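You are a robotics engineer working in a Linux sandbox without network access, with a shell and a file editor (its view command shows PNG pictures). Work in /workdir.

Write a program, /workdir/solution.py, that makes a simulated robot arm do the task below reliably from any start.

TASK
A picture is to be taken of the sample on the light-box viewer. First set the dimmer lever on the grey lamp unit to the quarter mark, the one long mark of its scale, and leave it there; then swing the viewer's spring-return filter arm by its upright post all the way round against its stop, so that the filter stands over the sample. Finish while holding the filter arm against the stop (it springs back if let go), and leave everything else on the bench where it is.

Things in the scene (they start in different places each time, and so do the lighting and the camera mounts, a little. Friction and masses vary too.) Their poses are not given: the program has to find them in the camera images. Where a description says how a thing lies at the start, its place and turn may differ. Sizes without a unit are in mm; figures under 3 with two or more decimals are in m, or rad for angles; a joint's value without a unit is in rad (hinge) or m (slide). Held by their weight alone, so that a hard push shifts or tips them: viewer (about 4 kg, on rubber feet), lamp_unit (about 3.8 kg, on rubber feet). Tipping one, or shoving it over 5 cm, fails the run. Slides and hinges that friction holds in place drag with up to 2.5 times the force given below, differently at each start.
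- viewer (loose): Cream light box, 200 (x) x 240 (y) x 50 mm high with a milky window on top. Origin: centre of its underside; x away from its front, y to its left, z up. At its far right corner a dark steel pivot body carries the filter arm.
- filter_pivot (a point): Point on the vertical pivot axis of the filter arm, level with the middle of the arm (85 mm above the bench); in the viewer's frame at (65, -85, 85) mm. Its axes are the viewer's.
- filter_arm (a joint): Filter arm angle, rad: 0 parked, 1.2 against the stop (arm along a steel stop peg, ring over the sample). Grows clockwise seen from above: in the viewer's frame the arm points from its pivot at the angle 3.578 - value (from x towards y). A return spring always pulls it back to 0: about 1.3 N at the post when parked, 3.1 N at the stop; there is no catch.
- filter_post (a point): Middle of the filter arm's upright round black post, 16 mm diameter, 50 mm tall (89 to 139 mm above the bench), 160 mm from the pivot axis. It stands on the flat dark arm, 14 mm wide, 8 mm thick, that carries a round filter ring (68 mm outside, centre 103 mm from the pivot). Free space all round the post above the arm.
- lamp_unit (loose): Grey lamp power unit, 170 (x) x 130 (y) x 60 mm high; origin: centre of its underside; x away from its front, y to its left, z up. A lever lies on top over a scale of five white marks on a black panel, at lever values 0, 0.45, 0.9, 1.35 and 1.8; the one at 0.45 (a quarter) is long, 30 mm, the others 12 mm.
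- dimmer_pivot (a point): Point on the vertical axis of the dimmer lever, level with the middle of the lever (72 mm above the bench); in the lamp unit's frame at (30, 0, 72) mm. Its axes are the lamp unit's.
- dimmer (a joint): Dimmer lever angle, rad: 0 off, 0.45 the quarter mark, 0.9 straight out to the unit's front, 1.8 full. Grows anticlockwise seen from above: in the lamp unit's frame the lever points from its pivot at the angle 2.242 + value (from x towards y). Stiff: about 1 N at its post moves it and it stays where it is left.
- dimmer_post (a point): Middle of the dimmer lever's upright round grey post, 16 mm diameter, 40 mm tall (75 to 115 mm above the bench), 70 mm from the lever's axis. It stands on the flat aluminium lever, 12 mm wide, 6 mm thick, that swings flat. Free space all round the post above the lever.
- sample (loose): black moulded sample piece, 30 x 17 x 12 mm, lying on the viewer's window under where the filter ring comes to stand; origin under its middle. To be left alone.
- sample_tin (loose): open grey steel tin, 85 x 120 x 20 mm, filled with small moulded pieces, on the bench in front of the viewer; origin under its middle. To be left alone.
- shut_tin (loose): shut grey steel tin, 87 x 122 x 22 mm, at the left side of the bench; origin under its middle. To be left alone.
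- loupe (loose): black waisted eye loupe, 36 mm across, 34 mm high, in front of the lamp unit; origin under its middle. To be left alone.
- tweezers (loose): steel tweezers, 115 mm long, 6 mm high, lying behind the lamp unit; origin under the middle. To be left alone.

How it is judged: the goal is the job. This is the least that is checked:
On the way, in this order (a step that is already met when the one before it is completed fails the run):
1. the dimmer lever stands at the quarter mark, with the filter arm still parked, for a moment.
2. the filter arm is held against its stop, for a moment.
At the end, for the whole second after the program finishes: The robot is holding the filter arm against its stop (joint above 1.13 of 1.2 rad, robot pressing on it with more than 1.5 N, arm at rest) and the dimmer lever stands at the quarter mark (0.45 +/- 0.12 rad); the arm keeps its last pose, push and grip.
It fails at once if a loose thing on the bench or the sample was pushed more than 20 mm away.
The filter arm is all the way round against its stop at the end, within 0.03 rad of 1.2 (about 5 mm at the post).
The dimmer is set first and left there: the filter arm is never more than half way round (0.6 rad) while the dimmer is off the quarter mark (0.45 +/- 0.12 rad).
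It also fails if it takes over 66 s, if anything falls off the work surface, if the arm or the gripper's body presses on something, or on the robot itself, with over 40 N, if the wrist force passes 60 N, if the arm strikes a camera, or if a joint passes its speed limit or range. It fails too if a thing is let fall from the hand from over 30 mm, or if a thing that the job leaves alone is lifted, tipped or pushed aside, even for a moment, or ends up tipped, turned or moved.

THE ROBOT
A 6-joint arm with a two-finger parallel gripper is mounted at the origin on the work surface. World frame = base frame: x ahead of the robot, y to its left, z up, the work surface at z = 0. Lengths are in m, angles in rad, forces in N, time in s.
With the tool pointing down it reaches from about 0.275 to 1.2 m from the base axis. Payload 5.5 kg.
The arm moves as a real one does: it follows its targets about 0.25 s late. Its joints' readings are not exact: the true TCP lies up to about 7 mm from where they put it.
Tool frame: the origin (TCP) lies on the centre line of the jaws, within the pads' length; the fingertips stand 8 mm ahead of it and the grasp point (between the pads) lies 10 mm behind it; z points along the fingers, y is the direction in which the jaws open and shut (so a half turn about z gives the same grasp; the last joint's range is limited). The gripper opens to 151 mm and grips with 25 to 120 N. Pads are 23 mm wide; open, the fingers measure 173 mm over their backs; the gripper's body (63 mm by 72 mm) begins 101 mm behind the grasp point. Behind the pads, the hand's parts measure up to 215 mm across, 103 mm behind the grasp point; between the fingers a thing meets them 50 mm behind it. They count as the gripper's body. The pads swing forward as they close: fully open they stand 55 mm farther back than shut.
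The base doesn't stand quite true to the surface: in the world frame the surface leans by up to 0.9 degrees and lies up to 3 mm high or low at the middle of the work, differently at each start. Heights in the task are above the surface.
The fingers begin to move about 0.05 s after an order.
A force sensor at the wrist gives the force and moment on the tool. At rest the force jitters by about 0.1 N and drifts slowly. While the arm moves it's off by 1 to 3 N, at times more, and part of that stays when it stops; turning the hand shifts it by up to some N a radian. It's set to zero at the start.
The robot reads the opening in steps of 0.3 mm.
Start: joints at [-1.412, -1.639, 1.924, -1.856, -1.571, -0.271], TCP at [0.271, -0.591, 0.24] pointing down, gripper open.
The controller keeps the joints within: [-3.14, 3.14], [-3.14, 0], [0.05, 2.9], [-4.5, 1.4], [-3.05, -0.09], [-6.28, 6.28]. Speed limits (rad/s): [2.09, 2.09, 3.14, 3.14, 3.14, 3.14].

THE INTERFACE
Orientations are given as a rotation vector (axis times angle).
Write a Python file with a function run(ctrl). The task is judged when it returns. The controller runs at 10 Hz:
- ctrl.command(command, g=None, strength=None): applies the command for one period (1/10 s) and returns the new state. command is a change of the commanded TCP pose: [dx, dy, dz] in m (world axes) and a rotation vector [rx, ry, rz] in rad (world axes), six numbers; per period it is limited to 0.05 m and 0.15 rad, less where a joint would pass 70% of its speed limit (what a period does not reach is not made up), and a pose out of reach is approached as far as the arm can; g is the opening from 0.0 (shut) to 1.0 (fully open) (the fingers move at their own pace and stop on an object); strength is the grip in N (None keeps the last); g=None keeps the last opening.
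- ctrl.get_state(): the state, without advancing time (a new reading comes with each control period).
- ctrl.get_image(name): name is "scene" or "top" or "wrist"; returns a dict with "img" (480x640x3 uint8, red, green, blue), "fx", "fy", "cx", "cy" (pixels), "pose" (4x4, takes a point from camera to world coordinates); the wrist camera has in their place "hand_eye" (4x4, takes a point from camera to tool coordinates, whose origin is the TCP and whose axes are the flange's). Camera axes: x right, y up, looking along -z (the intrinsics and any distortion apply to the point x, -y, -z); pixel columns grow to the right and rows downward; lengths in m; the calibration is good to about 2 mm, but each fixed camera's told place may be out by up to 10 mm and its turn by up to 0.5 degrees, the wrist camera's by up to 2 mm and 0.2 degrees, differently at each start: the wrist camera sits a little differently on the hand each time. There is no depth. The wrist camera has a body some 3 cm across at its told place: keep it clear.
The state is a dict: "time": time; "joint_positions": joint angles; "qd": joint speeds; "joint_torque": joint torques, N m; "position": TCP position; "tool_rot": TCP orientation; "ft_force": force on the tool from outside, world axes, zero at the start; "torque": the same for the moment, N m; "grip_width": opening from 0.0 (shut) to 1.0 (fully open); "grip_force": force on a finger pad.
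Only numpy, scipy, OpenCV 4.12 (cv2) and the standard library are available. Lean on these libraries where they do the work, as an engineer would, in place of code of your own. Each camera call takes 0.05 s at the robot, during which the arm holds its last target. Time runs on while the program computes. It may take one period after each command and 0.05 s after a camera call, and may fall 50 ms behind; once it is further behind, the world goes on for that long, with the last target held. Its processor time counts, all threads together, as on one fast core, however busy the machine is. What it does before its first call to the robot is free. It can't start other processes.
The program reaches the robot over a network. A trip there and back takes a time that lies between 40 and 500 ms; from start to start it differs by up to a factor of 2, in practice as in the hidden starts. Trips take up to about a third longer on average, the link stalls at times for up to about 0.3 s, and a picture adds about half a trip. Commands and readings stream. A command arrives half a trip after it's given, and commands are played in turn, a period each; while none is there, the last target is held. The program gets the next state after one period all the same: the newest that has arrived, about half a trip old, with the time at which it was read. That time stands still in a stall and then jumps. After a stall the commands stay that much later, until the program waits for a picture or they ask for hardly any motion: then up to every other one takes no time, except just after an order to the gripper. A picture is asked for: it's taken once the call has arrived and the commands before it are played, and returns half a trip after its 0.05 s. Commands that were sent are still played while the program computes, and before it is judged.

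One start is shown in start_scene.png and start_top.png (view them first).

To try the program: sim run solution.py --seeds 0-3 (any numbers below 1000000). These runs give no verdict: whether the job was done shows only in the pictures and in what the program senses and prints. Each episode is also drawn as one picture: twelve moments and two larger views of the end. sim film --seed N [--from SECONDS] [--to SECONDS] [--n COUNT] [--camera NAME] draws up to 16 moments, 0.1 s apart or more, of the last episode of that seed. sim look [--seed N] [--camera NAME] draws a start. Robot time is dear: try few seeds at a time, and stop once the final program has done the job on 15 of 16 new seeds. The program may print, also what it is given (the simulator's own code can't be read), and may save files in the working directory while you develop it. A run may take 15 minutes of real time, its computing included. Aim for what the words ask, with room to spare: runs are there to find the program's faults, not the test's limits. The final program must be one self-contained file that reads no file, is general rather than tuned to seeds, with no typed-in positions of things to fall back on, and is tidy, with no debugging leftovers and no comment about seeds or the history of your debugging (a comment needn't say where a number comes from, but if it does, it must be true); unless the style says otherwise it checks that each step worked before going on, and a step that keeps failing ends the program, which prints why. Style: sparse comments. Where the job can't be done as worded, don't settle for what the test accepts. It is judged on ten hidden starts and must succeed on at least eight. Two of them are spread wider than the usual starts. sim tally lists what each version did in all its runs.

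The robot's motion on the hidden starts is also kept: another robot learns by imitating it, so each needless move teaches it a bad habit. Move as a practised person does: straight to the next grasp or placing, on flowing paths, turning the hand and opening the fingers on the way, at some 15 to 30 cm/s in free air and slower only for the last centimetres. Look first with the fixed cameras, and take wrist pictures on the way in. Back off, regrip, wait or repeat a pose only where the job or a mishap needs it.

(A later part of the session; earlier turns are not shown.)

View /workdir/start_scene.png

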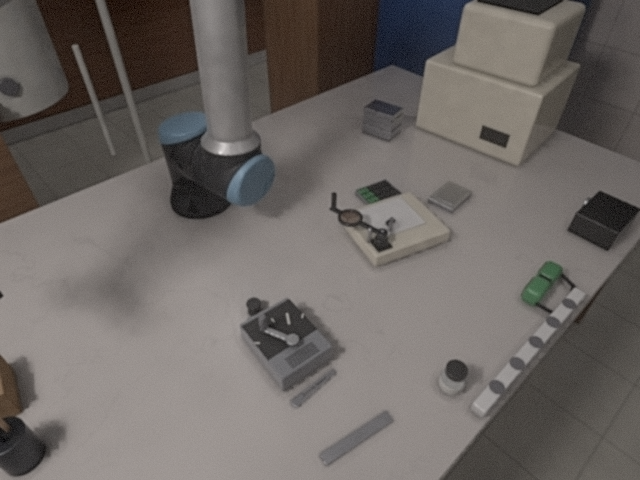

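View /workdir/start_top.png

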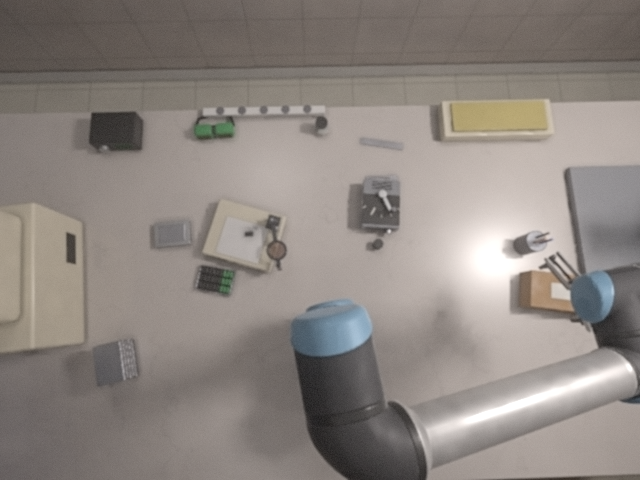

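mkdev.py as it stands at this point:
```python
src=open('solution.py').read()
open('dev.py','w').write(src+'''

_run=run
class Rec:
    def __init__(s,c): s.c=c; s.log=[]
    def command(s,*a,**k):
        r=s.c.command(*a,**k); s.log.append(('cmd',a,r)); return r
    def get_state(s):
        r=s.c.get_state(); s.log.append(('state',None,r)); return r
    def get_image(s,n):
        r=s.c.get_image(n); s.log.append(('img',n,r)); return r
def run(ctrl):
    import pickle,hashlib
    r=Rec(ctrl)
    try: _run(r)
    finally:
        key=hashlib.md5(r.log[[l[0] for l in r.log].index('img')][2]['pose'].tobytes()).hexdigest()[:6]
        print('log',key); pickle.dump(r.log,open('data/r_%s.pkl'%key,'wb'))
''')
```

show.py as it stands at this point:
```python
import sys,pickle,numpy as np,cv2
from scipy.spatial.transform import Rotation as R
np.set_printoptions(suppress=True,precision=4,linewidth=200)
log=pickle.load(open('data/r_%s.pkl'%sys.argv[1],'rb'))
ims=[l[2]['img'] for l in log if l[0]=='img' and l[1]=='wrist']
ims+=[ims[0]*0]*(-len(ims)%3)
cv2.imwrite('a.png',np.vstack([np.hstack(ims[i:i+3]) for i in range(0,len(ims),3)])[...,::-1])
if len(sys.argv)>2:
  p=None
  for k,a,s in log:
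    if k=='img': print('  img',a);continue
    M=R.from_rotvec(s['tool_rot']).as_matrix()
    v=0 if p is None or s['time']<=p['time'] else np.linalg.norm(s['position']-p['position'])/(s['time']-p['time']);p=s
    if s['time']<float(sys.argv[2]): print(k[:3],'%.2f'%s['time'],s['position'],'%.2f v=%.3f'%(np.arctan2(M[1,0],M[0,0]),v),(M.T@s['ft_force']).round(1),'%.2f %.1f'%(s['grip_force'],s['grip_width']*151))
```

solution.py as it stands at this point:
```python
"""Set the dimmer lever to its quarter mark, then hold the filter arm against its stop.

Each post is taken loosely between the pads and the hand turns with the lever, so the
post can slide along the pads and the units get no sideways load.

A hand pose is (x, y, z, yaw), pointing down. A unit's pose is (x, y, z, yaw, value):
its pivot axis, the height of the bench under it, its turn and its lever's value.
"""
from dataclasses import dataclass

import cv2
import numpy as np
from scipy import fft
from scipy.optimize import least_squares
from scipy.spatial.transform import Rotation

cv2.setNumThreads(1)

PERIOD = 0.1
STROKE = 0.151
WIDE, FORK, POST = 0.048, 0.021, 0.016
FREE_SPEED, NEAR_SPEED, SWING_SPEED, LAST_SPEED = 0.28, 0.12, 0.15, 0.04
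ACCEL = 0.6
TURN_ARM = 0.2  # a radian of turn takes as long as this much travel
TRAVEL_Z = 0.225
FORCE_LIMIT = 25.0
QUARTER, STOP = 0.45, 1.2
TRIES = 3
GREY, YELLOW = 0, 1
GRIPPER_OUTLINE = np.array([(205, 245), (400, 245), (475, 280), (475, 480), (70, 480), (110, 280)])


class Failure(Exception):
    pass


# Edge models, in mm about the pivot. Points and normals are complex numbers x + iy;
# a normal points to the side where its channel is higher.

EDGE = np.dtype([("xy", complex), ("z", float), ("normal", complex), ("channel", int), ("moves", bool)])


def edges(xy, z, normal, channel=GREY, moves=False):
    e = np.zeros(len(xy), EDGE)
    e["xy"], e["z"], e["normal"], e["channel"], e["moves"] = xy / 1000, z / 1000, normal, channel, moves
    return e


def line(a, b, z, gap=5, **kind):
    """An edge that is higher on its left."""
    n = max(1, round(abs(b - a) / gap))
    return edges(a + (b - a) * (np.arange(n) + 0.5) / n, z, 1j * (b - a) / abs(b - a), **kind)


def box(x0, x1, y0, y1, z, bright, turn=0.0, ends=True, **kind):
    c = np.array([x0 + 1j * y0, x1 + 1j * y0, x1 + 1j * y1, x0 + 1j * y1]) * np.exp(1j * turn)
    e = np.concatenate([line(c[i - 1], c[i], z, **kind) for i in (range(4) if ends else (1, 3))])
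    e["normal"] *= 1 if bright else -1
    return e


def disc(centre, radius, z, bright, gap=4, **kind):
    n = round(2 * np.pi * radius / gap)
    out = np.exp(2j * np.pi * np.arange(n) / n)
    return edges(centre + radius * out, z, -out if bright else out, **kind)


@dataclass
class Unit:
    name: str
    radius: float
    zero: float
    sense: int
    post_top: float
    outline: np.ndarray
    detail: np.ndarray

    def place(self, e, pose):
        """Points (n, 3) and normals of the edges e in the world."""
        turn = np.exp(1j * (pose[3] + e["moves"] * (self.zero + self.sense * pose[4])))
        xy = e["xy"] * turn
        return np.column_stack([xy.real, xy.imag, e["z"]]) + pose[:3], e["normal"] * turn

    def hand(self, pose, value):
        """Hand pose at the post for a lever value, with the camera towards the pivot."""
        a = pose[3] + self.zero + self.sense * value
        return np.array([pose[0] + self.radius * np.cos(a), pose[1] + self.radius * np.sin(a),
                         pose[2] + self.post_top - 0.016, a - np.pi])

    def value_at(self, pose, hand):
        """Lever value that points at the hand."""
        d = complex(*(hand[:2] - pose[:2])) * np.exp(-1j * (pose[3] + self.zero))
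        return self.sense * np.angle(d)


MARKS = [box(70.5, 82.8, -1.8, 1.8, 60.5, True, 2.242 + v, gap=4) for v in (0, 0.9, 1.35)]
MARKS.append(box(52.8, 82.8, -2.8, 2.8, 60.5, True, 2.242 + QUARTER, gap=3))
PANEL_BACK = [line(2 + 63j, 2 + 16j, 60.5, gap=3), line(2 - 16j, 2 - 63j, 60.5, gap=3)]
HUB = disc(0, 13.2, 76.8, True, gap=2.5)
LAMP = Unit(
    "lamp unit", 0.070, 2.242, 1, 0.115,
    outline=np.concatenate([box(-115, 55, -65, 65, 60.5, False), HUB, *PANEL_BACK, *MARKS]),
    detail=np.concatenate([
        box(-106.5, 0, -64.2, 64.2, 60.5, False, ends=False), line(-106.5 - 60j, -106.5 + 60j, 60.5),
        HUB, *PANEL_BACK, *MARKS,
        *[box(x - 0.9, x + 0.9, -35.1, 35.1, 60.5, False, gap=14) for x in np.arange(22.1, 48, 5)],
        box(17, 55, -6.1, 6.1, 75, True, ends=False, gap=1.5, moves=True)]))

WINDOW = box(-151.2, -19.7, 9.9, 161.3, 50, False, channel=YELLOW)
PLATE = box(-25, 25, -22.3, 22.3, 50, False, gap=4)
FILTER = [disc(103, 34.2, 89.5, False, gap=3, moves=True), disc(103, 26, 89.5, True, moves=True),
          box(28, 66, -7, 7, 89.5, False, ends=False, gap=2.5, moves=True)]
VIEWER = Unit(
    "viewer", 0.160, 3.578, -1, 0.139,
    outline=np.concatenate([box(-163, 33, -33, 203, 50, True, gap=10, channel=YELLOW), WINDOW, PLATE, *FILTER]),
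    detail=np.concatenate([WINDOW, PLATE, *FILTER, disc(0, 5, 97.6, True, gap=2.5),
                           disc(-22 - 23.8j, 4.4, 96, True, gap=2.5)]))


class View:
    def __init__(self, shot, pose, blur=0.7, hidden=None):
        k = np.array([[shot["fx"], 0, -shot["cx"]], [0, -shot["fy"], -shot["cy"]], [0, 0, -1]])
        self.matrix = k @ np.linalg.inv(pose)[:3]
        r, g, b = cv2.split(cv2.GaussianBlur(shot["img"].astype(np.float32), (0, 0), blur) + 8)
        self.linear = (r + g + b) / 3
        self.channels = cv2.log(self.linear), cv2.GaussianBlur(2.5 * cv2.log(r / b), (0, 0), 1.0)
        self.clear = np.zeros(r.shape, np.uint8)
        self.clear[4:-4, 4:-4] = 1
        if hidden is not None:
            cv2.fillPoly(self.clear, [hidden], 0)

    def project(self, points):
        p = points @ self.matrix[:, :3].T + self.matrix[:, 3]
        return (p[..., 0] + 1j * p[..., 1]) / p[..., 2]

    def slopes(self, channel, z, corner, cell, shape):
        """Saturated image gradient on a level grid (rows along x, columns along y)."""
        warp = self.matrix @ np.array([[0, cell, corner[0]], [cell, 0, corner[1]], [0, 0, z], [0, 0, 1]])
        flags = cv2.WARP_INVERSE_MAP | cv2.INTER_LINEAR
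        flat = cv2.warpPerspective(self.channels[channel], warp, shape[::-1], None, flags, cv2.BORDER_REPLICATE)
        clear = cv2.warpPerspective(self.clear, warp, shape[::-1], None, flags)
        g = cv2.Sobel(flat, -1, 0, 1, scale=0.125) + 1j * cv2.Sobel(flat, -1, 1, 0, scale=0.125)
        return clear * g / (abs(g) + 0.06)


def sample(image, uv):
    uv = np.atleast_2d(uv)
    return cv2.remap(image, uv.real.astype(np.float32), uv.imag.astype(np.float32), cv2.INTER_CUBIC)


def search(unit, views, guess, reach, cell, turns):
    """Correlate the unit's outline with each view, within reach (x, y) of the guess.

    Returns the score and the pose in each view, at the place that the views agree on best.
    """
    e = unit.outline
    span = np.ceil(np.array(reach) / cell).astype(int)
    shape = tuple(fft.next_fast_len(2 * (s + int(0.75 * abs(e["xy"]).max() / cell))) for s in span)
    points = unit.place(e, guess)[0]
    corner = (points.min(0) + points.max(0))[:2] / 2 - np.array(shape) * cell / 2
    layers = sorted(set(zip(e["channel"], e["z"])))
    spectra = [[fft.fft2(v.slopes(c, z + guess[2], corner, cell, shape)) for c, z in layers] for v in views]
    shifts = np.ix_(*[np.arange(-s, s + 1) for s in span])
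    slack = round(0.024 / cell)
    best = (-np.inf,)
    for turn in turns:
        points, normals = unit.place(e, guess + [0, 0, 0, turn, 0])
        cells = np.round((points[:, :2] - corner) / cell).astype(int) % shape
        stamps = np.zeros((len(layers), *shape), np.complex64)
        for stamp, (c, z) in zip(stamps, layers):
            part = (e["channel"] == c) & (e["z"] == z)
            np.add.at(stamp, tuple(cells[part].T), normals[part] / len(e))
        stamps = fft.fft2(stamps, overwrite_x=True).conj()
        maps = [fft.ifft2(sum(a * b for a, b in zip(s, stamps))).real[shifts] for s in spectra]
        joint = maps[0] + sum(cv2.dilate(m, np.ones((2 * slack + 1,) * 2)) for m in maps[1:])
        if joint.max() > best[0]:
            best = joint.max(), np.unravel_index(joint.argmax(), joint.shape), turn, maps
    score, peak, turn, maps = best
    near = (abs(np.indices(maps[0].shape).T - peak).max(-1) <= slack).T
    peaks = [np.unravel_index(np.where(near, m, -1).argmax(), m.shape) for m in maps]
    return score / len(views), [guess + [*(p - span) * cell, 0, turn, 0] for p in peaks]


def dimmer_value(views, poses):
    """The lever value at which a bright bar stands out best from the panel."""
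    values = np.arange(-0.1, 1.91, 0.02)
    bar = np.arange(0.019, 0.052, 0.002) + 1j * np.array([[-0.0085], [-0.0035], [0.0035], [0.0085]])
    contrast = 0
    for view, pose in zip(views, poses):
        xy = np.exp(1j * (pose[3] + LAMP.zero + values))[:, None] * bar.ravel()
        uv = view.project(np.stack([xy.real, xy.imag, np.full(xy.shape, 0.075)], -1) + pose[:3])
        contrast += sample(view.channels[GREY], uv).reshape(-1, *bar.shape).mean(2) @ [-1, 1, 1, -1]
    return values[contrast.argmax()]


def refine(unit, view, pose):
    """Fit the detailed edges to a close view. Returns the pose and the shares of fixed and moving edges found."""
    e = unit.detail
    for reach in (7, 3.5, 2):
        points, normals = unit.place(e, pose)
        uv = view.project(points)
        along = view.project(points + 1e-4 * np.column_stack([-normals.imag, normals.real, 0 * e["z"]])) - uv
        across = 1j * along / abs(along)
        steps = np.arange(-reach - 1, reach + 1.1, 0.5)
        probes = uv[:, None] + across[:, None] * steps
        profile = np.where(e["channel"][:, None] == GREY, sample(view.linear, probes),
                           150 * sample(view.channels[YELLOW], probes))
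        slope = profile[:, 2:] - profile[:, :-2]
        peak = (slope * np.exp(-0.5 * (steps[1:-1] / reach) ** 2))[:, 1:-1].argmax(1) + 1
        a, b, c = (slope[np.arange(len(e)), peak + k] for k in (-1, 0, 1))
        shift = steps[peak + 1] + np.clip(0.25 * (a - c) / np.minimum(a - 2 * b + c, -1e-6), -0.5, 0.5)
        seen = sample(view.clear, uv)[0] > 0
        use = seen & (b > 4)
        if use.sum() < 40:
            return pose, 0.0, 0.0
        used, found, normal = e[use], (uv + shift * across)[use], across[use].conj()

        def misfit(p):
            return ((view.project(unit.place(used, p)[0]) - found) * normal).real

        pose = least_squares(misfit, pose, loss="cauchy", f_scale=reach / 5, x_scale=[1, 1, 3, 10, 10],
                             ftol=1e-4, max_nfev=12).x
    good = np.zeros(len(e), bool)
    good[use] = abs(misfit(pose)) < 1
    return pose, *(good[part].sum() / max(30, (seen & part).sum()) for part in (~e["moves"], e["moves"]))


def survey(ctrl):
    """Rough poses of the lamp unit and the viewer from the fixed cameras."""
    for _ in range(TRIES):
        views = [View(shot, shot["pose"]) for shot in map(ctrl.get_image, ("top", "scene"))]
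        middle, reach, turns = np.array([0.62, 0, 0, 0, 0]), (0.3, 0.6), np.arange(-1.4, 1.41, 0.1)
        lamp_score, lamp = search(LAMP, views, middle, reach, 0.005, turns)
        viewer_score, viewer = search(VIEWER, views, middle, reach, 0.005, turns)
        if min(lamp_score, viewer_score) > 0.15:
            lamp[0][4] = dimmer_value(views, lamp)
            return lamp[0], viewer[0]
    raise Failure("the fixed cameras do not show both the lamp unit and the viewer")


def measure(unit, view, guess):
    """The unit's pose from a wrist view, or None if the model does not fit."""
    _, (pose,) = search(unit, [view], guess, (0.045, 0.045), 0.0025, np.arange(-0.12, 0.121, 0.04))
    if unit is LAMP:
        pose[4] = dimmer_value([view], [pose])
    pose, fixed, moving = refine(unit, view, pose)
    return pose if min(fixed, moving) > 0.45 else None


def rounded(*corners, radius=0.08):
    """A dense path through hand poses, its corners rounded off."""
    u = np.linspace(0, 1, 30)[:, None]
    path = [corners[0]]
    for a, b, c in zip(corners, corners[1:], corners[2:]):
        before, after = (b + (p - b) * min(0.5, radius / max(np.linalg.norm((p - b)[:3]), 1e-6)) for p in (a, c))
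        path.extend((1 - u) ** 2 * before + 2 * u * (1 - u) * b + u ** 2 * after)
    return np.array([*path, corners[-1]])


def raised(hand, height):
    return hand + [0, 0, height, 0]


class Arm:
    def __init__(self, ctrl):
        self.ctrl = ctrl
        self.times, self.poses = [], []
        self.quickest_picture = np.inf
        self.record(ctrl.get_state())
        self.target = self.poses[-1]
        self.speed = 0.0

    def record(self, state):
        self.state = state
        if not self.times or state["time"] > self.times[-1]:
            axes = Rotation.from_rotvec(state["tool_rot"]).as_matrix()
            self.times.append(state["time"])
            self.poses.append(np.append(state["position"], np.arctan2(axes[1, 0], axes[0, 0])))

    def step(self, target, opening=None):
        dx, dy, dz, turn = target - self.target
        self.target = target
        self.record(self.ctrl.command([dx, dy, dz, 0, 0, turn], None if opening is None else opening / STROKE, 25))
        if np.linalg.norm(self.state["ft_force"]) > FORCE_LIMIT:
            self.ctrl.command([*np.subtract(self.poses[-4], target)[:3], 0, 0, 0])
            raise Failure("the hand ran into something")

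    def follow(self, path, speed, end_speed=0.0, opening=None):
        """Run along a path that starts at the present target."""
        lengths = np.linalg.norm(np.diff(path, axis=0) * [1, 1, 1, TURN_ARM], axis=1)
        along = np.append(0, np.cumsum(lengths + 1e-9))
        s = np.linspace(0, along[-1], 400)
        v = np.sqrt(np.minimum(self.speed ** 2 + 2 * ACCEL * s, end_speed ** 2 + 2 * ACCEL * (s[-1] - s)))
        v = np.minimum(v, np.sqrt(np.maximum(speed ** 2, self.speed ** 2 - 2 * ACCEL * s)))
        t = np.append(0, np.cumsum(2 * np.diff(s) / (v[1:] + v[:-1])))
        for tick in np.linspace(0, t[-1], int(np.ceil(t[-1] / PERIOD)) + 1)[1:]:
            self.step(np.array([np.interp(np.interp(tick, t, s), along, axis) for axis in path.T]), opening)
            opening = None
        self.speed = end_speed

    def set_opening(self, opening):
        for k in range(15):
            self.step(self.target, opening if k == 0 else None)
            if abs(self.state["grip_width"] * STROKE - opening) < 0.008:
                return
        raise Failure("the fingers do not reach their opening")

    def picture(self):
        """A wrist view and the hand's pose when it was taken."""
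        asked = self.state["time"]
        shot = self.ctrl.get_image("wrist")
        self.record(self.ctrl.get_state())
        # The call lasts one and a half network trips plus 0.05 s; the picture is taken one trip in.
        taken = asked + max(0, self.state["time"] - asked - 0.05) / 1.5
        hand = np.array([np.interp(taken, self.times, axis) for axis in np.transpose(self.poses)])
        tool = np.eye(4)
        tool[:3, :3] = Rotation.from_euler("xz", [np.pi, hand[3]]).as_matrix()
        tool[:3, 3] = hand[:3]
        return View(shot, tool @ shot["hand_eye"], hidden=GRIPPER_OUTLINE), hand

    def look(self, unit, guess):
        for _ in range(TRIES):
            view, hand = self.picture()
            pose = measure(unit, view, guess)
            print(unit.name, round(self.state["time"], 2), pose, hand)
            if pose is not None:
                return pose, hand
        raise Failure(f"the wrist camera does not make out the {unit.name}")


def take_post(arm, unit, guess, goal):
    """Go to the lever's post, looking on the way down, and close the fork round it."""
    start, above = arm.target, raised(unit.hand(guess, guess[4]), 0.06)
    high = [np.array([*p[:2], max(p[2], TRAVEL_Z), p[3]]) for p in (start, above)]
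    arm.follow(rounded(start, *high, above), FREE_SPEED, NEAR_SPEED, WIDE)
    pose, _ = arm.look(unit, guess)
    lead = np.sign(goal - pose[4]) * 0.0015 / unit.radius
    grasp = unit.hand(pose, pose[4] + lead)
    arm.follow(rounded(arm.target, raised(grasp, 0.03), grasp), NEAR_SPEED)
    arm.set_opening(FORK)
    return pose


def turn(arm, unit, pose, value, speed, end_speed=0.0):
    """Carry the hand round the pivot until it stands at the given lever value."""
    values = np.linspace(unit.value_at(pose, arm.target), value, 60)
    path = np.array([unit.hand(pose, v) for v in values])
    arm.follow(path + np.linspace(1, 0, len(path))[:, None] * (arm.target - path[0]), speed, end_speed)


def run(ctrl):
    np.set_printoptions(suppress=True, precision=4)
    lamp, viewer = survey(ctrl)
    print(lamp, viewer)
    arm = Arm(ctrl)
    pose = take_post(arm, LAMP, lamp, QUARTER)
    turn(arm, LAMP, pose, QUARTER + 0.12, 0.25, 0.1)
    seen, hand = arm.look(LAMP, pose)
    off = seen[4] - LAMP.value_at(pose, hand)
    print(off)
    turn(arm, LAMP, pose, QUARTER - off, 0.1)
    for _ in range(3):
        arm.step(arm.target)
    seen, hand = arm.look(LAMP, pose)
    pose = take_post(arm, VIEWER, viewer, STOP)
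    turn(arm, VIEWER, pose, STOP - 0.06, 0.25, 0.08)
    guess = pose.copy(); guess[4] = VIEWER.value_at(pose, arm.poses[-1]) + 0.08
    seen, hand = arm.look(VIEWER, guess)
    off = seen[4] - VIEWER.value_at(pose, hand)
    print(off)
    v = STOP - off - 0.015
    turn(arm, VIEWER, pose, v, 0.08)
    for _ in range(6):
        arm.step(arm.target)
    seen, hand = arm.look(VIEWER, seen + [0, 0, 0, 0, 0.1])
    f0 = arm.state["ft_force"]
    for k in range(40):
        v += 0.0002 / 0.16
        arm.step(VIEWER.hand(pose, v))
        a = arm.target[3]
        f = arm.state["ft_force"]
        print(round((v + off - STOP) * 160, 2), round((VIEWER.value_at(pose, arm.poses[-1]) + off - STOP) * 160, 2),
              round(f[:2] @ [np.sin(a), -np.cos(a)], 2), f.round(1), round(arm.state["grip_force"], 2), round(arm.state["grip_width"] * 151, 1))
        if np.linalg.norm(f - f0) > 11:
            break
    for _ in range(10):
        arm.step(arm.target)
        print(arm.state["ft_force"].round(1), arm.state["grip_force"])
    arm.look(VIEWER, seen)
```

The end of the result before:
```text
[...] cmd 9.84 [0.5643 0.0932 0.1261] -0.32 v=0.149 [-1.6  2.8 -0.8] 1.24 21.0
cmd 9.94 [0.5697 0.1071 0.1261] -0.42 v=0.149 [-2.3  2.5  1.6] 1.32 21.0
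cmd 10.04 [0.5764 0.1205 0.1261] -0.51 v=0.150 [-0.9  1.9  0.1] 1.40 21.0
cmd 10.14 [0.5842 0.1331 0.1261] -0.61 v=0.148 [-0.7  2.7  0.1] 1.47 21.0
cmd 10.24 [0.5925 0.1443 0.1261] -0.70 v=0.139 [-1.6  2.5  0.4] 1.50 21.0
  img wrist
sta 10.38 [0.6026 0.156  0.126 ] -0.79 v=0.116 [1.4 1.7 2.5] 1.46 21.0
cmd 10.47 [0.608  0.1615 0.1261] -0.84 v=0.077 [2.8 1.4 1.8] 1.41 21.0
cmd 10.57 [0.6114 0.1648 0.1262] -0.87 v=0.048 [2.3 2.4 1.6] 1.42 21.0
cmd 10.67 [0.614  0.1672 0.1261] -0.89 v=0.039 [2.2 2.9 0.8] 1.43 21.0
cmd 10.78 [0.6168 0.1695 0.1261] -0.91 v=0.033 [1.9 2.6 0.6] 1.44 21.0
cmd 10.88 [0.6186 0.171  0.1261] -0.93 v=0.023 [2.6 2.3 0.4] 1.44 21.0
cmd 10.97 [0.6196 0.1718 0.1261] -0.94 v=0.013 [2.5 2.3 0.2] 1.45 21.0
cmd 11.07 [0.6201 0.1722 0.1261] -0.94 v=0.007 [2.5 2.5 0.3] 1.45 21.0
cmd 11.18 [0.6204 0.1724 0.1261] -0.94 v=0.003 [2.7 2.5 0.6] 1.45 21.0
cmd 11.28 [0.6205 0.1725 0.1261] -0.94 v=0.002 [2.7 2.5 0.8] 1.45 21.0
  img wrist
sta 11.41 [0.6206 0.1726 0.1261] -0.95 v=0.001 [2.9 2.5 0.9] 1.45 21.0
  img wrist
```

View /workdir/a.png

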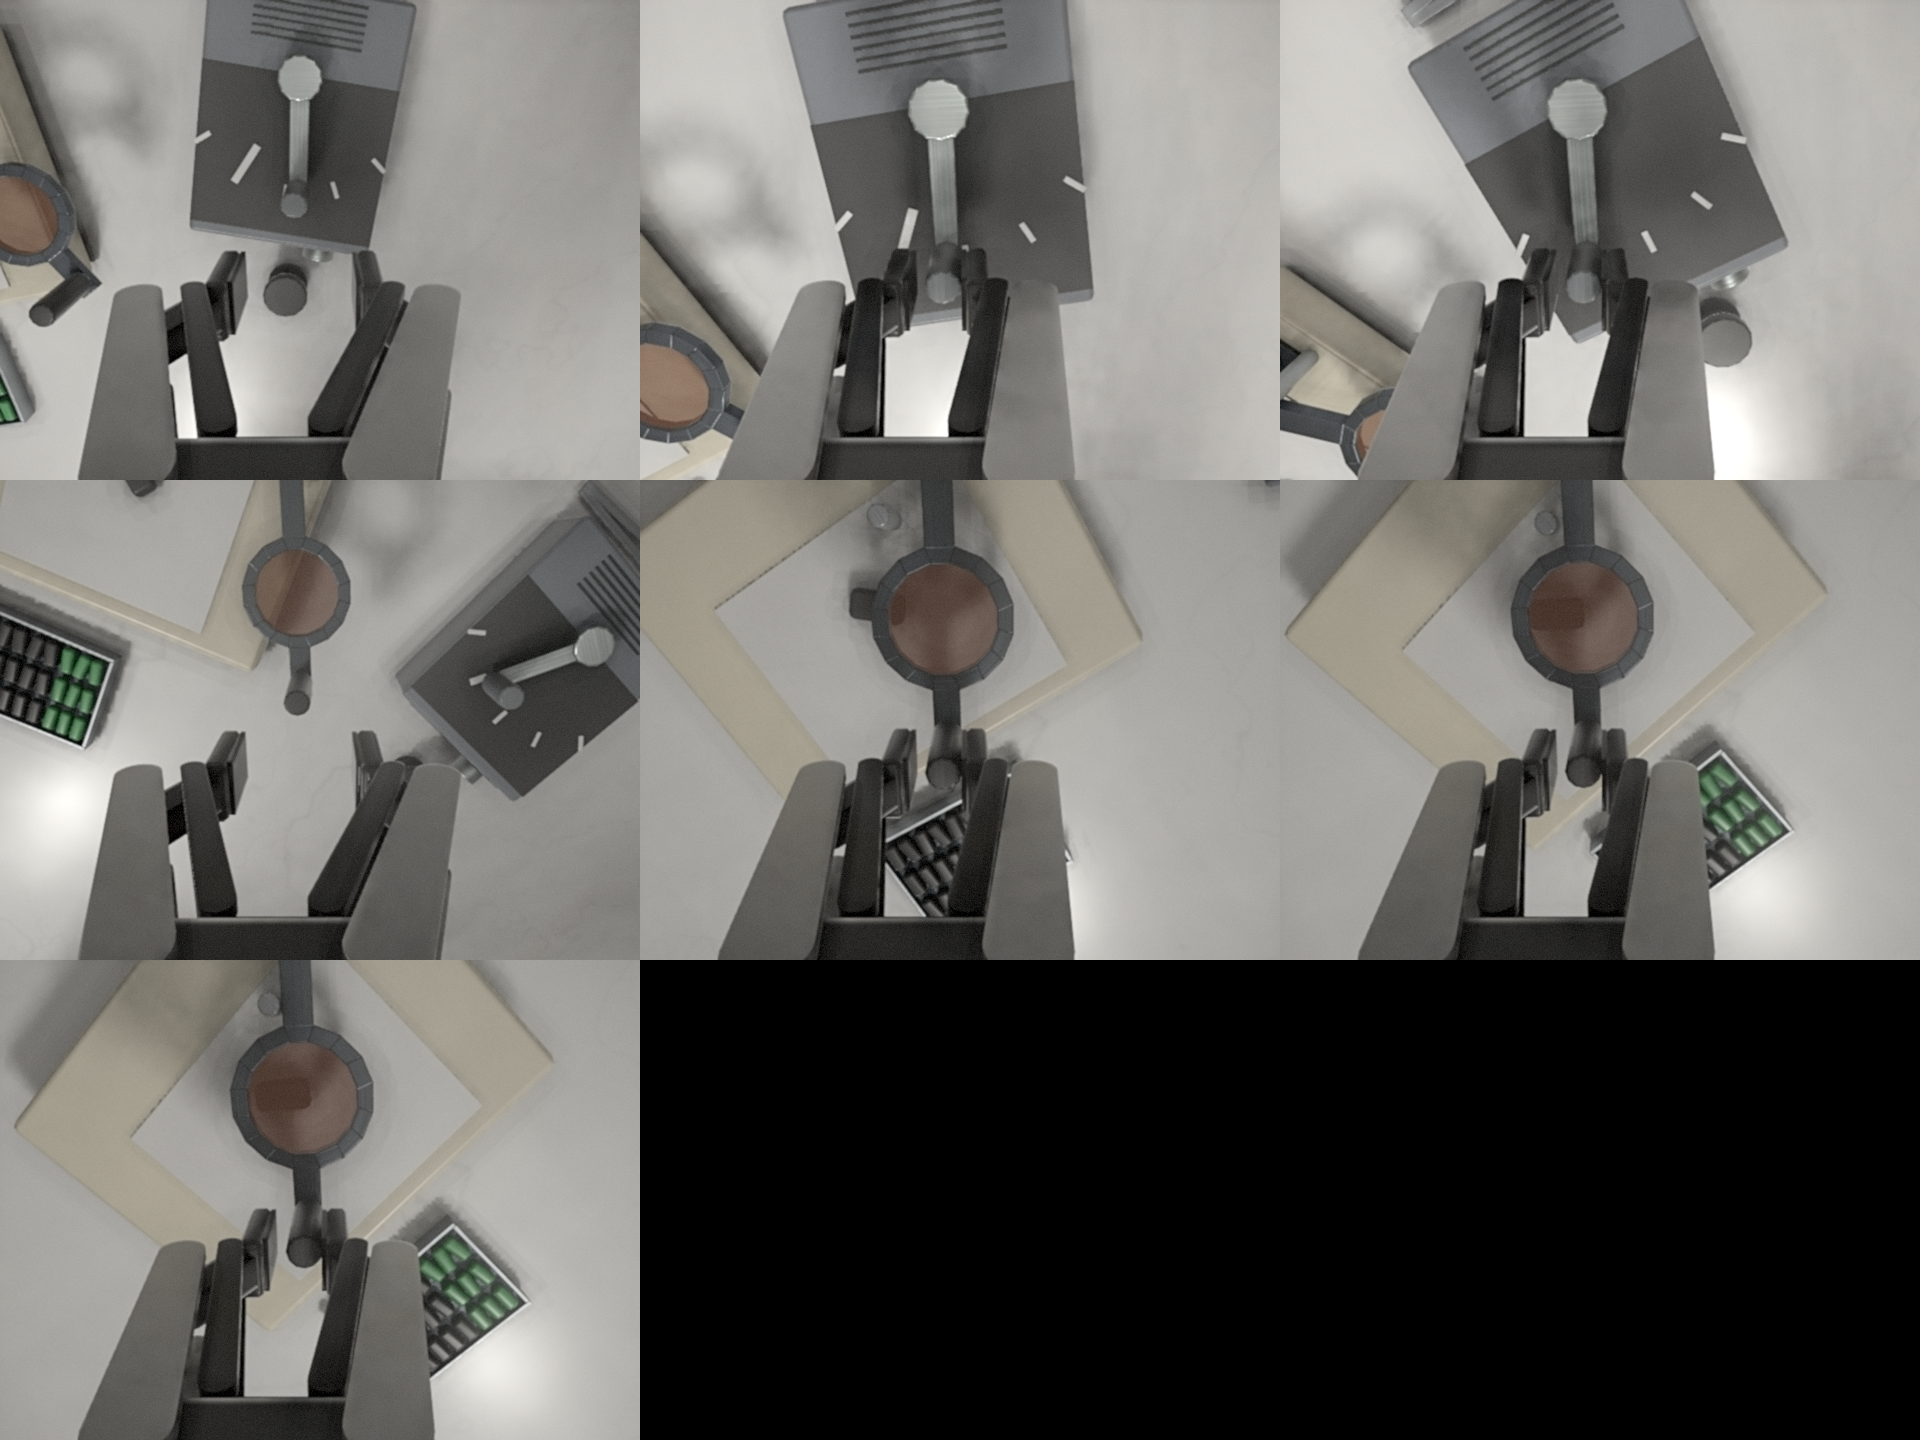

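```bash
cd /workdir; python3 - <<'E'
s=open('solution.py').read()
s=s[:s.index('def rounded(')]
s=s.replace('''WIDE, FORK, POST = 0.048, 0.021, 0.016
FREE_SPEED, NEAR_SPEED, SWING_SPEED, LAST_SPEED = 0.28, 0.12, 0.15, 0.04
ACCEL = 0.6
TURN_ARM = 0.2  # a radian of turn takes as long as this much travel
TRAVEL_Z = 0.225
FORCE_LIMIT = 25.0
''','''WIDE, FORK, POST = 0.048, 0.021, 0.016
PLAY = (FORK - POST) / 2
FREE_SPEED, NEAR_SPEED, CREEP_SPEED, ACCEL = 0.28, 0.13, 0.0025, 0.6
TURN_ARM = 0.2  # a radian of turn takes as long as this much travel
TRAVEL_Z = 0.225
FORCE_LIMIT = 25.0
STOP_STIFFNESS, STOP_PUSH = 4000.0, 3.5  # N/m; N on top of the spring's pull
''').replace('self.post_top - 0.016','self.post_top - 0.012').replace("> 0.45 else None","> 0.4 else None")
s+='''def rounded(*corners, radius=0.08):
    """A dense path between two hand poses, its corners rounded off and its turn spread along the way."""
    u = np.linspace(0, 1, 30)[:, None]
    path = [corners[0]]
    for a, b, c in zip(corners, corners[1:], corners[2:]):
        before, after = (b + (p - b) * min(0.5, radius / max(np.linalg.norm((p - b)[:3]), 1e-6)) for p in (a, c))
        path.extend((1 - u) ** 2 * before + 2 * u * (1 - u) * b + u ** 2 * after)
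    path = np.array([*path, corners[-1]])
    along = np.append(0, np.cumsum(np.linalg.norm(np.diff(path[:, :3], axis=0), axis=1) + 1e-9))
    path[:, 3] = np.interp(along / along[-1], (0.05, 0.9), (corners[0][3], corners[-1][3]))
    return path


def at_height(hand, z):
    return np.array([hand[0], hand[1], z, hand[3]])


class Arm:
    def __init__(self, ctrl):
        self.ctrl = ctrl
        self.times, self.poses = [], []
        self.record(ctrl.get_state())
        self.target = self.poses[-1]
        self.speed = 0.0

    @property
    def push(self):
        """Force on the one loaded pad; the reading is the mean of the two."""
        return 2 * self.state["grip_force"]

    def record(self, state):
        self.state = state
        if not self.times or state["time"] > self.times[-1]:
            axes = Rotation.from_rotvec(state["tool_rot"]).as_matrix()
            self.times.append(state["time"])
            self.poses.append(np.append(state["position"], np.arctan2(axes[1, 0], axes[0, 0])))

    def pose_at(self, time):
        return np.array([np.interp(time, self.times, axis) for axis in np.transpose(self.poses)])

    def send(self, target, opening=None):
        dx, dy, dz, turn = target - self.target
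        self.target = target
        self.record(self.ctrl.command([dx, dy, dz, 0, 0, turn], None if opening is None else opening / STROKE, 25))

    def step(self, target, opening=None):
        self.send(target, opening)
        if np.linalg.norm(self.state["ft_force"]) > FORCE_LIMIT:
            clear = self.pose_at(self.times[-1] - 0.3)
            for share in (0.3, 0.5, 0.7, 1, 1, 1, 1, 1, 1, 1):
                self.send(self.target + np.clip(share * (clear - self.target), -0.025, 0.025))
            self.speed = 0.0
            raise Failure("the hand ran into something")

    def follow(self, path, speed, end_speed=0.0, opening=None):
        """Run along a path that starts at the present target."""
        lengths = np.linalg.norm(np.diff(path, axis=0) * [1, 1, 1, TURN_ARM], axis=1)
        along = np.append(0, np.cumsum(lengths + 1e-9))
        s = np.linspace(0, along[-1], 400)
        v = np.sqrt(np.minimum(self.speed ** 2 + 2 * ACCEL * s, end_speed ** 2 + 2 * ACCEL * (s[-1] - s)))
        v = np.minimum(v, speed)
        t = np.append(0, np.cumsum(2 * np.diff(s) / (v[1:] + v[:-1])))
        for tick in np.linspace(0, t[-1], int(np.ceil(t[-1] / PERIOD)) + 1)[1:]:
            self.step(np.array([np.interp(np.interp(tick, t, s), along, axis) for axis in path.T]), opening)
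            opening = None
        self.speed = end_speed

    def hold_until(self, done, complaint, opening=None):
        for _ in range(25):
            self.step(self.target, opening)
            opening = None
            if done():
                return
        raise Failure(complaint)

    def settle(self):
        self.hold_until(lambda: np.linalg.norm((self.poses[-1] - self.target)[:3]) < 0.0012,
                        "the hand does not reach its target")

    def look(self, unit, guess, carried=False):
        """The unit's pose from a wrist picture, and the hand's pose when it was taken."""
        for _ in range(TRIES):
            asked = self.times[-1]
            shot = self.ctrl.get_image("wrist")
            self.record(self.ctrl.get_state())
            took = self.times[-1] - asked
            if took > 0.22 and np.linalg.norm((self.poses[-1] - self.pose_at(asked))[:2]) > 0.008:
                continue  # too slow a link to tell where the moving hand was
            # The call lasts one and a half trips plus 0.05 s; the picture is taken about one trip in.
            hand = self.pose_at(asked + (took - 0.04) / 1.5)
            tool = np.eye(4)
            tool[:3, :3] = Rotation.from_euler("xz", [np.pi, hand[3]]).as_matrix()
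            tool[:3, 3] = hand[:3]
            if carried:
                guess = np.append(guess[:4], unit.value_at(guess, hand) - PLAY / unit.radius)
            pose = measure(unit, View(shot, tool @ shot["hand_eye"], hidden=GRIPPER_OUTLINE), guess)
            if pose is not None:
                return pose, hand
        self.speed = 0.0
        raise Failure(f"the wrist camera does not make out the {unit.name} and its lever")


def take_post(arm, unit, guess, goal):
    """Go to the lever's post, looking on the way down, and close the pads loosely round it."""
    def grasp(pose):
        # Set a little towards the goal, so that the leading pad cannot squeeze the lever against its rest.
        return unit.hand(pose, pose[4] + np.sign(goal - pose[4]) * 0.0015 / unit.radius)

    start, end = arm.target, grasp(guess)
    route = start, at_height(start, max(start[2], TRAVEL_Z)), at_height(end, TRAVEL_Z), at_height(end, end[2] + 0.055)
    arm.follow(rounded(*route), FREE_SPEED, NEAR_SPEED, WIDE)
    pose, _ = arm.look(unit, guess)
    end = grasp(pose)
    arm.follow(rounded(arm.target, at_height(end, end[2] + 0.03), end), NEAR_SPEED)
    pose, _ = arm.look(unit, pose)
    miss = np.linalg.norm((grasp(pose) - end)[:3])
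    if miss > 0.015:
        raise Failure("the post is not between the fingers")
    if miss > 0.004:
        arm.follow(np.array([end, grasp(pose)]), NEAR_SPEED)
        arm.settle()
    arm.hold_until(lambda: arm.state["grip_width"] * STROKE < WIDE - 0.008, "the fingers do not close", FORK)
    return pose


def swing(arm, unit, pose, value, speed, end_speed=0.0):
    """Carry the hand round the pivot until it stands at the given lever value."""
    path = np.array([unit.hand(pose, v) for v in np.linspace(unit.value_at(pose, arm.target), value, 60)])
    fade = np.linspace(1, 0, len(path))[:, None] ** 2
    arm.follow(path + fade * (arm.target - path[0]), speed, end_speed)


def swing_near(arm, unit, pose, goal):
    """Swing most of the way and look. Returns the unit's pose and the hand's value that puts the lever at the goal."""
    way = np.sign(goal - pose[4])
    lead = way * PLAY / unit.radius
    if abs(goal - pose[4]) * unit.radius > 0.016:
        swing(arm, unit, pose, goal - way * 0.007 / unit.radius, FREE_SPEED, NEAR_SPEED)
        seen, hand = arm.look(unit, pose, carried=True)
        lead = unit.value_at(seen, hand) - seen[4]
        if abs(lead * unit.radius - way * PLAY) > 0.007:
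            raise Failure("the lever does not follow the hand")
        # The hand was turning about the pivot, so this picture fixes the pivot but not the unit's turn.
        pose = np.array([*seen[:2], *pose[2:4], seen[4]])
    return pose, goal + lead


def set_dimmer(arm, guess):
    pose = take_post(arm, LAMP, guess, QUARTER)
    pose, end = swing_near(arm, LAMP, pose, QUARTER)
    swing(arm, LAMP, pose, end, NEAR_SPEED)
    arm.settle()
    value = arm.look(LAMP, pose)[0][4]
    if abs(value - QUARTER) > 0.05:
        raise Failure(f"the dimmer stands at {value:.3f} rad")
    print(f"dimmer set to {value:.3f} rad")


def press_stop(arm, pose, expected):
    """Feel for the stop over the last millimetres and lean on it."""
    spring = arm.push
    value = expected - 0.001 / VIEWER.radius
    swing(arm, VIEWER, pose, value, NEAR_SPEED)
    while arm.push < spring + 0.8:
        value += CREEP_SPEED * PERIOD / VIEWER.radius
        if (value - expected) * VIEWER.radius > 0.008:
            raise Failure("the filter arm meets no stop")
        arm.step(VIEWER.hand(pose, value))
    for _ in range(TRIES):
        for _ in range(4):
            arm.step(VIEWER.hand(pose, value))
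        excess = arm.push - spring - STOP_PUSH
        if -2 < excess < 3.5:
            return
        value -= excess / STOP_STIFFNESS / VIEWER.radius
    raise Failure("the push on the stop does not settle")


def hold_filter(arm, guess):
    pose = take_post(arm, VIEWER, guess, STOP)
    try:
        pose, end = swing_near(arm, VIEWER, pose, STOP)
        press_stop(arm, pose, end)
        value = arm.look(VIEWER, pose, carried=True)[0][4]
        if abs(value - STOP) > 0.02:
            raise Failure(f"the filter arm stands at {value:.3f} rad")
    except Failure:
        swing(arm, VIEWER, pose, 0.0, FREE_SPEED)
        raise
    print(f"filter arm held at {value:.3f} rad with {arm.push:.1f} N")


def attempt(step, arm, guess):
    for _ in range(TRIES):
        try:
            return step(arm, guess)
        except Failure as failure:
            print(f"{step.__name__}: {failure}")
    raise Failure(f"{step.__name__} failed {TRIES} times")


def run(ctrl):
    try:
        lamp, viewer = survey(ctrl)
        arm = Arm(ctrl)
        attempt(set_dimmer, arm, lamp)
        attempt(hold_filter, arm, viewer)
    except Failure as failure:
        print(f"stopped: {failure}")
'''
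open('solution.py','w').write(s)
m=open('mkdev.py').read()
m=m.replace("_run=run\n","""_run=run
np.set_printoptions(suppress=True,precision=4,linewidth=200)
_search,_refine,_look=search,refine,Arm.look
def search(*a):
    r=_search(*a); print('   score %.2f'%r[0], r[1] if len(r[1])>1 else ''); return r
def refine(*a):
    r=_refine(*a); print('   shares %.2f %.2f'%r[1:]); return r
def look(self,u,g,carried=False):
    t=self.times[-1]; r=_look(self,u,g,carried); print(u.name,'t=%.2f took %.3f'%(t,self.times[-1]-t),r[0],r[1]); return r
Arm.look=look
""")
open('mkdev.py','w').write(m)
E
python3 mkdev.py; sim run dev.py --seeds 0,2,4,5
```

```text
seed 0: ran (17.22 s, 0.07 s of it while the program computed)
  peaks (forces smoothed over 0.04 s; joint_speed as a share of its limit): {'wrist_N': 8.92, 'joint_speed': 0.45}
  printed:
       score 0.37 [array([0.565, 0.395, 0.   , 0.6  , 0.   ]), array([0.54, 0.42, 0.  , 0.6 , 0.  ])]
       score 0.41 [array([ 0.565, -0.21 ,  0.   , -0.5  ,  0.   ]), array([ 0.555, -0.205,  0.   , -0.5  ,  0.   ])]
       score 0.51 
       shares 0.95 1.00
    lamp unit t=4.76 took 0.158 [0.5587 0.3884 0.0109 0.5436 1.7018] [0.5475 0.3079 0.1984 1.3659]
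       score 0.53 
       shares 0.96 1.00
    lamp unit t=5.42 took 0.158 [0.5598 0.3911 0.0117 0.5461 1.7021] [0.5432 0.3213 0.1305 1.3423]
       score 0.44 
       shares 0.94 1.00
    lamp unit t=6.98 took 0.167 [0.5595 0.3931 0.0119 0.5504 0.8271] [0.4973 0.3623 0.1146 0.4297]
       score 0.45 
       shares 0.86 1.00
    lamp unit t=7.85 took 0.158 [0.5593 0.3937 0.0117 0.5461 0.4683] [0.4899 0.3869 0.1148 0.0871]
    dimmer set to 0.468 rad
       score 0.34 
       shares 0.93 0.82
    viewer t=10.90 took 0.183 [ 0.5621 -0.211   0.0039 -0.5667 -0.0049] [ 0.411  -0.171   0.2106 -0.0707]
       score 0.31 
       shares 1.00 0.78
    viewer t=11.68 took 0.175 [ 0.5622 -0.2139  0.0064 -0.5652 -0.0059] [ 0.4038 -0.1903  0.1456 -0.1188]
       score 0.39 
       shares 0.94 0.74
    viewer t=13.95 took 0.167 [ 0.5646 -0.2132  0.0063 -0.5609  0.9394] [ 0.4892 -0.0748  0.1337 -1.09  ]
       score 0.39 
       shares 0.96 0.79
    viewer t=15.72 took 0.158 [ 0.5651 -0.2127  0.006  -0.5651  1.2004] [ 0.5284 -0.0576  0.1334 -1.3446]
    filter arm held at 1.200 rad with 7.3 N
    log 595cb2
seed 2: ran (17.05 s, 0.07 s of it while the program computed)
  peaks (forces smoothed over 0.04 s; joint_speed as a share of its limit): {'wrist_N': 7.9, 'joint_speed': 0.43}
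  printed:
       score 0.42 [array([ 0.535,  0.32 ,  0.   , -0.2  ,  0.   ]), array([ 0.52,  0.33,  0.  , -0.2 ,  0.  ])]
       score 0.43 [array([ 0.58 , -0.375,  0.   , -0.7  ,  0.   ]), array([ 0.575, -0.37 ,  0.   , -0.7  ,  0.   ])]
       score 0.56 
       shares 0.97 1.00
    lamp unit t=4.40 took 0.133 [ 0.5336  0.3167  0.0047 -0.1533  1.4963] [0.4707 0.271  0.1967 0.47  ]
       score 0.54 
       shares 0.96 1.00
    lamp unit t=5.13 took 0.125 [ 0.5339  0.3176  0.0075 -0.1525  1.4962] [0.4701 0.288  0.1219 0.4367]
       score 0.43 
       shares 0.92 1.00
    lamp unit t=6.56 took 0.133 [ 0.5345  0.3193  0.0076 -0.1572  0.8054] [ 0.4679  0.3376  0.1101 -0.298 ]
       score 0.45 
       shares 0.87 1.00
    lamp unit t=7.39 took 0.125 [ 0.5347  0.3198  0.0072 -0.1539  0.4661] [ 0.4772  0.3593  0.1105 -0.6117]
    dimmer set to 0.466 rad
       score 0.32 
       shares 0.97 0.72
    viewer t=10.82 took 0.217 [ 0.5744 -0.3699 -0.0009 -0.7209 -0.005 ] [ 0.4298 -0.2983  0.2125 -0.2784]
       score 0.30 
       shares 0.93 0.80
    viewer t=11.63 took 0.133 [ 0.5742 -0.3777 -0.0008 -0.7189 -0.0061] [ 0.4216 -0.3251  0.1421 -0.2849]
       score 0.39 
       shares 0.96 0.68
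    viewer t=14.07 took 0.117 [ 0.5767 -0.3764  0.0005 -0.7175  0.9366] [ 0.5238 -0.2286  0.1264 -1.2463]
       score 0.42 
       shares 0.99 0.70
    viewer t=15.59 took 0.133 [ 0.5772 -0.376   0.0003 -0.7151  1.201 ] [ 0.5643 -0.2172  0.1261 -1.4964]
    filter arm held at 1.201 rad with 6.7 N
    log fb0874
seed 4: ran (15.37 s, 0.07 s of it while the program computed)
  peaks (forces smoothed over 0.04 s; joint_speed as a share of its limit): {'wrist_N': 7.79, 'joint_speed': 0.43}
  printed:
       score 0.49 [array([0.6 , 0.21, 0.  , 0.1 , 0.  ]), array([0.6  , 0.215, 0.   , 0.1  , 0.   ])]
       score 0.44 [array([ 0.675, -0.18 ,  0.   , -0.3  ,  0.   ]), array([ 0.675, -0.18 ,  0.   , -0.3  ,  0.   ])]
       score 0.58 
       shares 0.93 1.00
    lamp unit t=3.97 took 0.433 [0.6149 0.2098 0.0059 0.1439 1.4071] [0.5457 0.1623 0.1668 0.6968]
       score 0.57 
       shares 0.93 1.00
    lamp unit t=5.00 took 0.108 [0.615  0.21   0.0057 0.144  1.4058] [0.5574 0.1683 0.1229 0.6472]
       score 0.49 
       shares 0.96 1.00
    lamp unit t=6.31 took 0.125 [0.616  0.2107 0.0059 0.1479 0.7982] [0.5462 0.2088 0.1088 0.0168]
       score 0.50 
       shares 0.89 1.00
    lamp unit t=7.13 took 0.125 [0.6164 0.2109 0.0061 0.1439 0.4634] [ 0.5494  0.2324  0.1087 -0.3167]
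    dimmer set to 0.463 rad
       score 0.36 
       shares 0.98 0.82
    viewer t=9.66 took 0.133 [ 0.6876 -0.1867  0.0025 -0.3522 -0.0002] [ 0.5195 -0.1763  0.2103  0.1147]
       score 0.34 
       shares 1.00 0.81
    viewer t=10.38 took 0.125 [ 0.688  -0.187   0.0058 -0.3533  0.0016] [ 0.5271 -0.1989  0.1445  0.088 ]
       score 0.39 
       shares 0.97 0.69
    viewer t=12.11 took 0.117 [ 0.6899 -0.1865  0.0051 -0.3547  0.9508] [ 0.5884 -0.0648  0.1326 -0.8888]
       score 0.38 
       shares 0.95 0.71
    viewer t=13.93 took 0.125 [ 0.6902 -0.1864  0.0051 -0.3493  1.2061] [ 0.6216 -0.0421  0.1328 -1.1329]
    filter arm held at 1.206 rad with 6.8 N
    log 29b8bd
seed 5: ran (13.83 s, 0.07 s of it while the program computed)
  peaks (forces smoothed over 0.04 s; joint_speed as a share of its limit): {'wrist_N': 11.18, 'joint_speed': 0.45}
  printed:
       score 0.43 [array([ 0.655, -0.2  ,  0.   , -0.2  ,  0.   ]), array([ 0.655, -0.2  ,  0.   , -0.2  ,  0.   ])]
       score 0.38 [array([0.595, 0.265, 0.   , 0.   , 0.   ]), array([0.595, 0.255, 0.   , 0.   , 0.   ])]
       score 0.58 
       shares 0.97 1.00
    lamp unit t=3.15 took 0.117 [ 0.655  -0.2002 -0.0007 -0.2711  1.749 ] [ 0.5903 -0.2523  0.1964  0.5927]
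       score 0.54 
       shares 0.97 1.00
    lamp unit t=3.87 took 0.108 [ 0.6556 -0.1996  0.0003 -0.2678  1.748 ] [ 0.596  -0.2378  0.1181  0.5775]
       score 0.47 
       shares 0.95 1.00
    lamp unit t=5.38 took 0.125 [ 0.6565 -0.2003  0.0006 -0.2729  0.8053] [ 0.5921 -0.174   0.1033 -0.384 ]
       score 0.44 
       shares 0.88 1.00
    lamp unit t=6.20 took 0.117 [ 0.6565 -0.2005  0.0005 -0.2696  0.4606] [ 0.6043 -0.1536  0.1034 -0.7301]
    dimmer set to 0.461 rad
       score 0.36 
       shares 0.89 0.78
    viewer t=8.72 took 0.125 [ 0.5981  0.2626  0.0032 -0.0551 -0.0093] [0.4598 0.1781 0.2108 0.3931]
       score 0.35 
       shares 0.95 0.74
    viewer t=9.43 took 0.133 [ 0.5979  0.2635  0.0044 -0.0526 -0.0099] [0.4498 0.2026 0.1446 0.3926]
       score 0.40 
       shares 0.85 0.73
    viewer t=11.17 took 0.125 [ 0.5982  0.2633  0.0064 -0.0523  0.9601] [ 0.4667  0.3501  0.1319 -0.5842]
       score 0.44 
       shares 0.97 0.82
    viewer t=12.39 took 0.125 [ 0.5982  0.2634  0.0059 -0.0488  1.1994] [ 0.4894  0.3802  0.1313 -0.825 ]
    filter arm held at 1.199 rad with 8.9 N
    log ee7c90
seed 0 drawn, picture: /workdir/pics/film_10_0.png
seed 2 drawn, picture: /workdir/pics/film_10_2.png
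seed 4 drawn, picture: /workdir/pics/film_10_4.png
seed 5 drawn, picture: /workdir/pics/film_10_5.png
4 run
```

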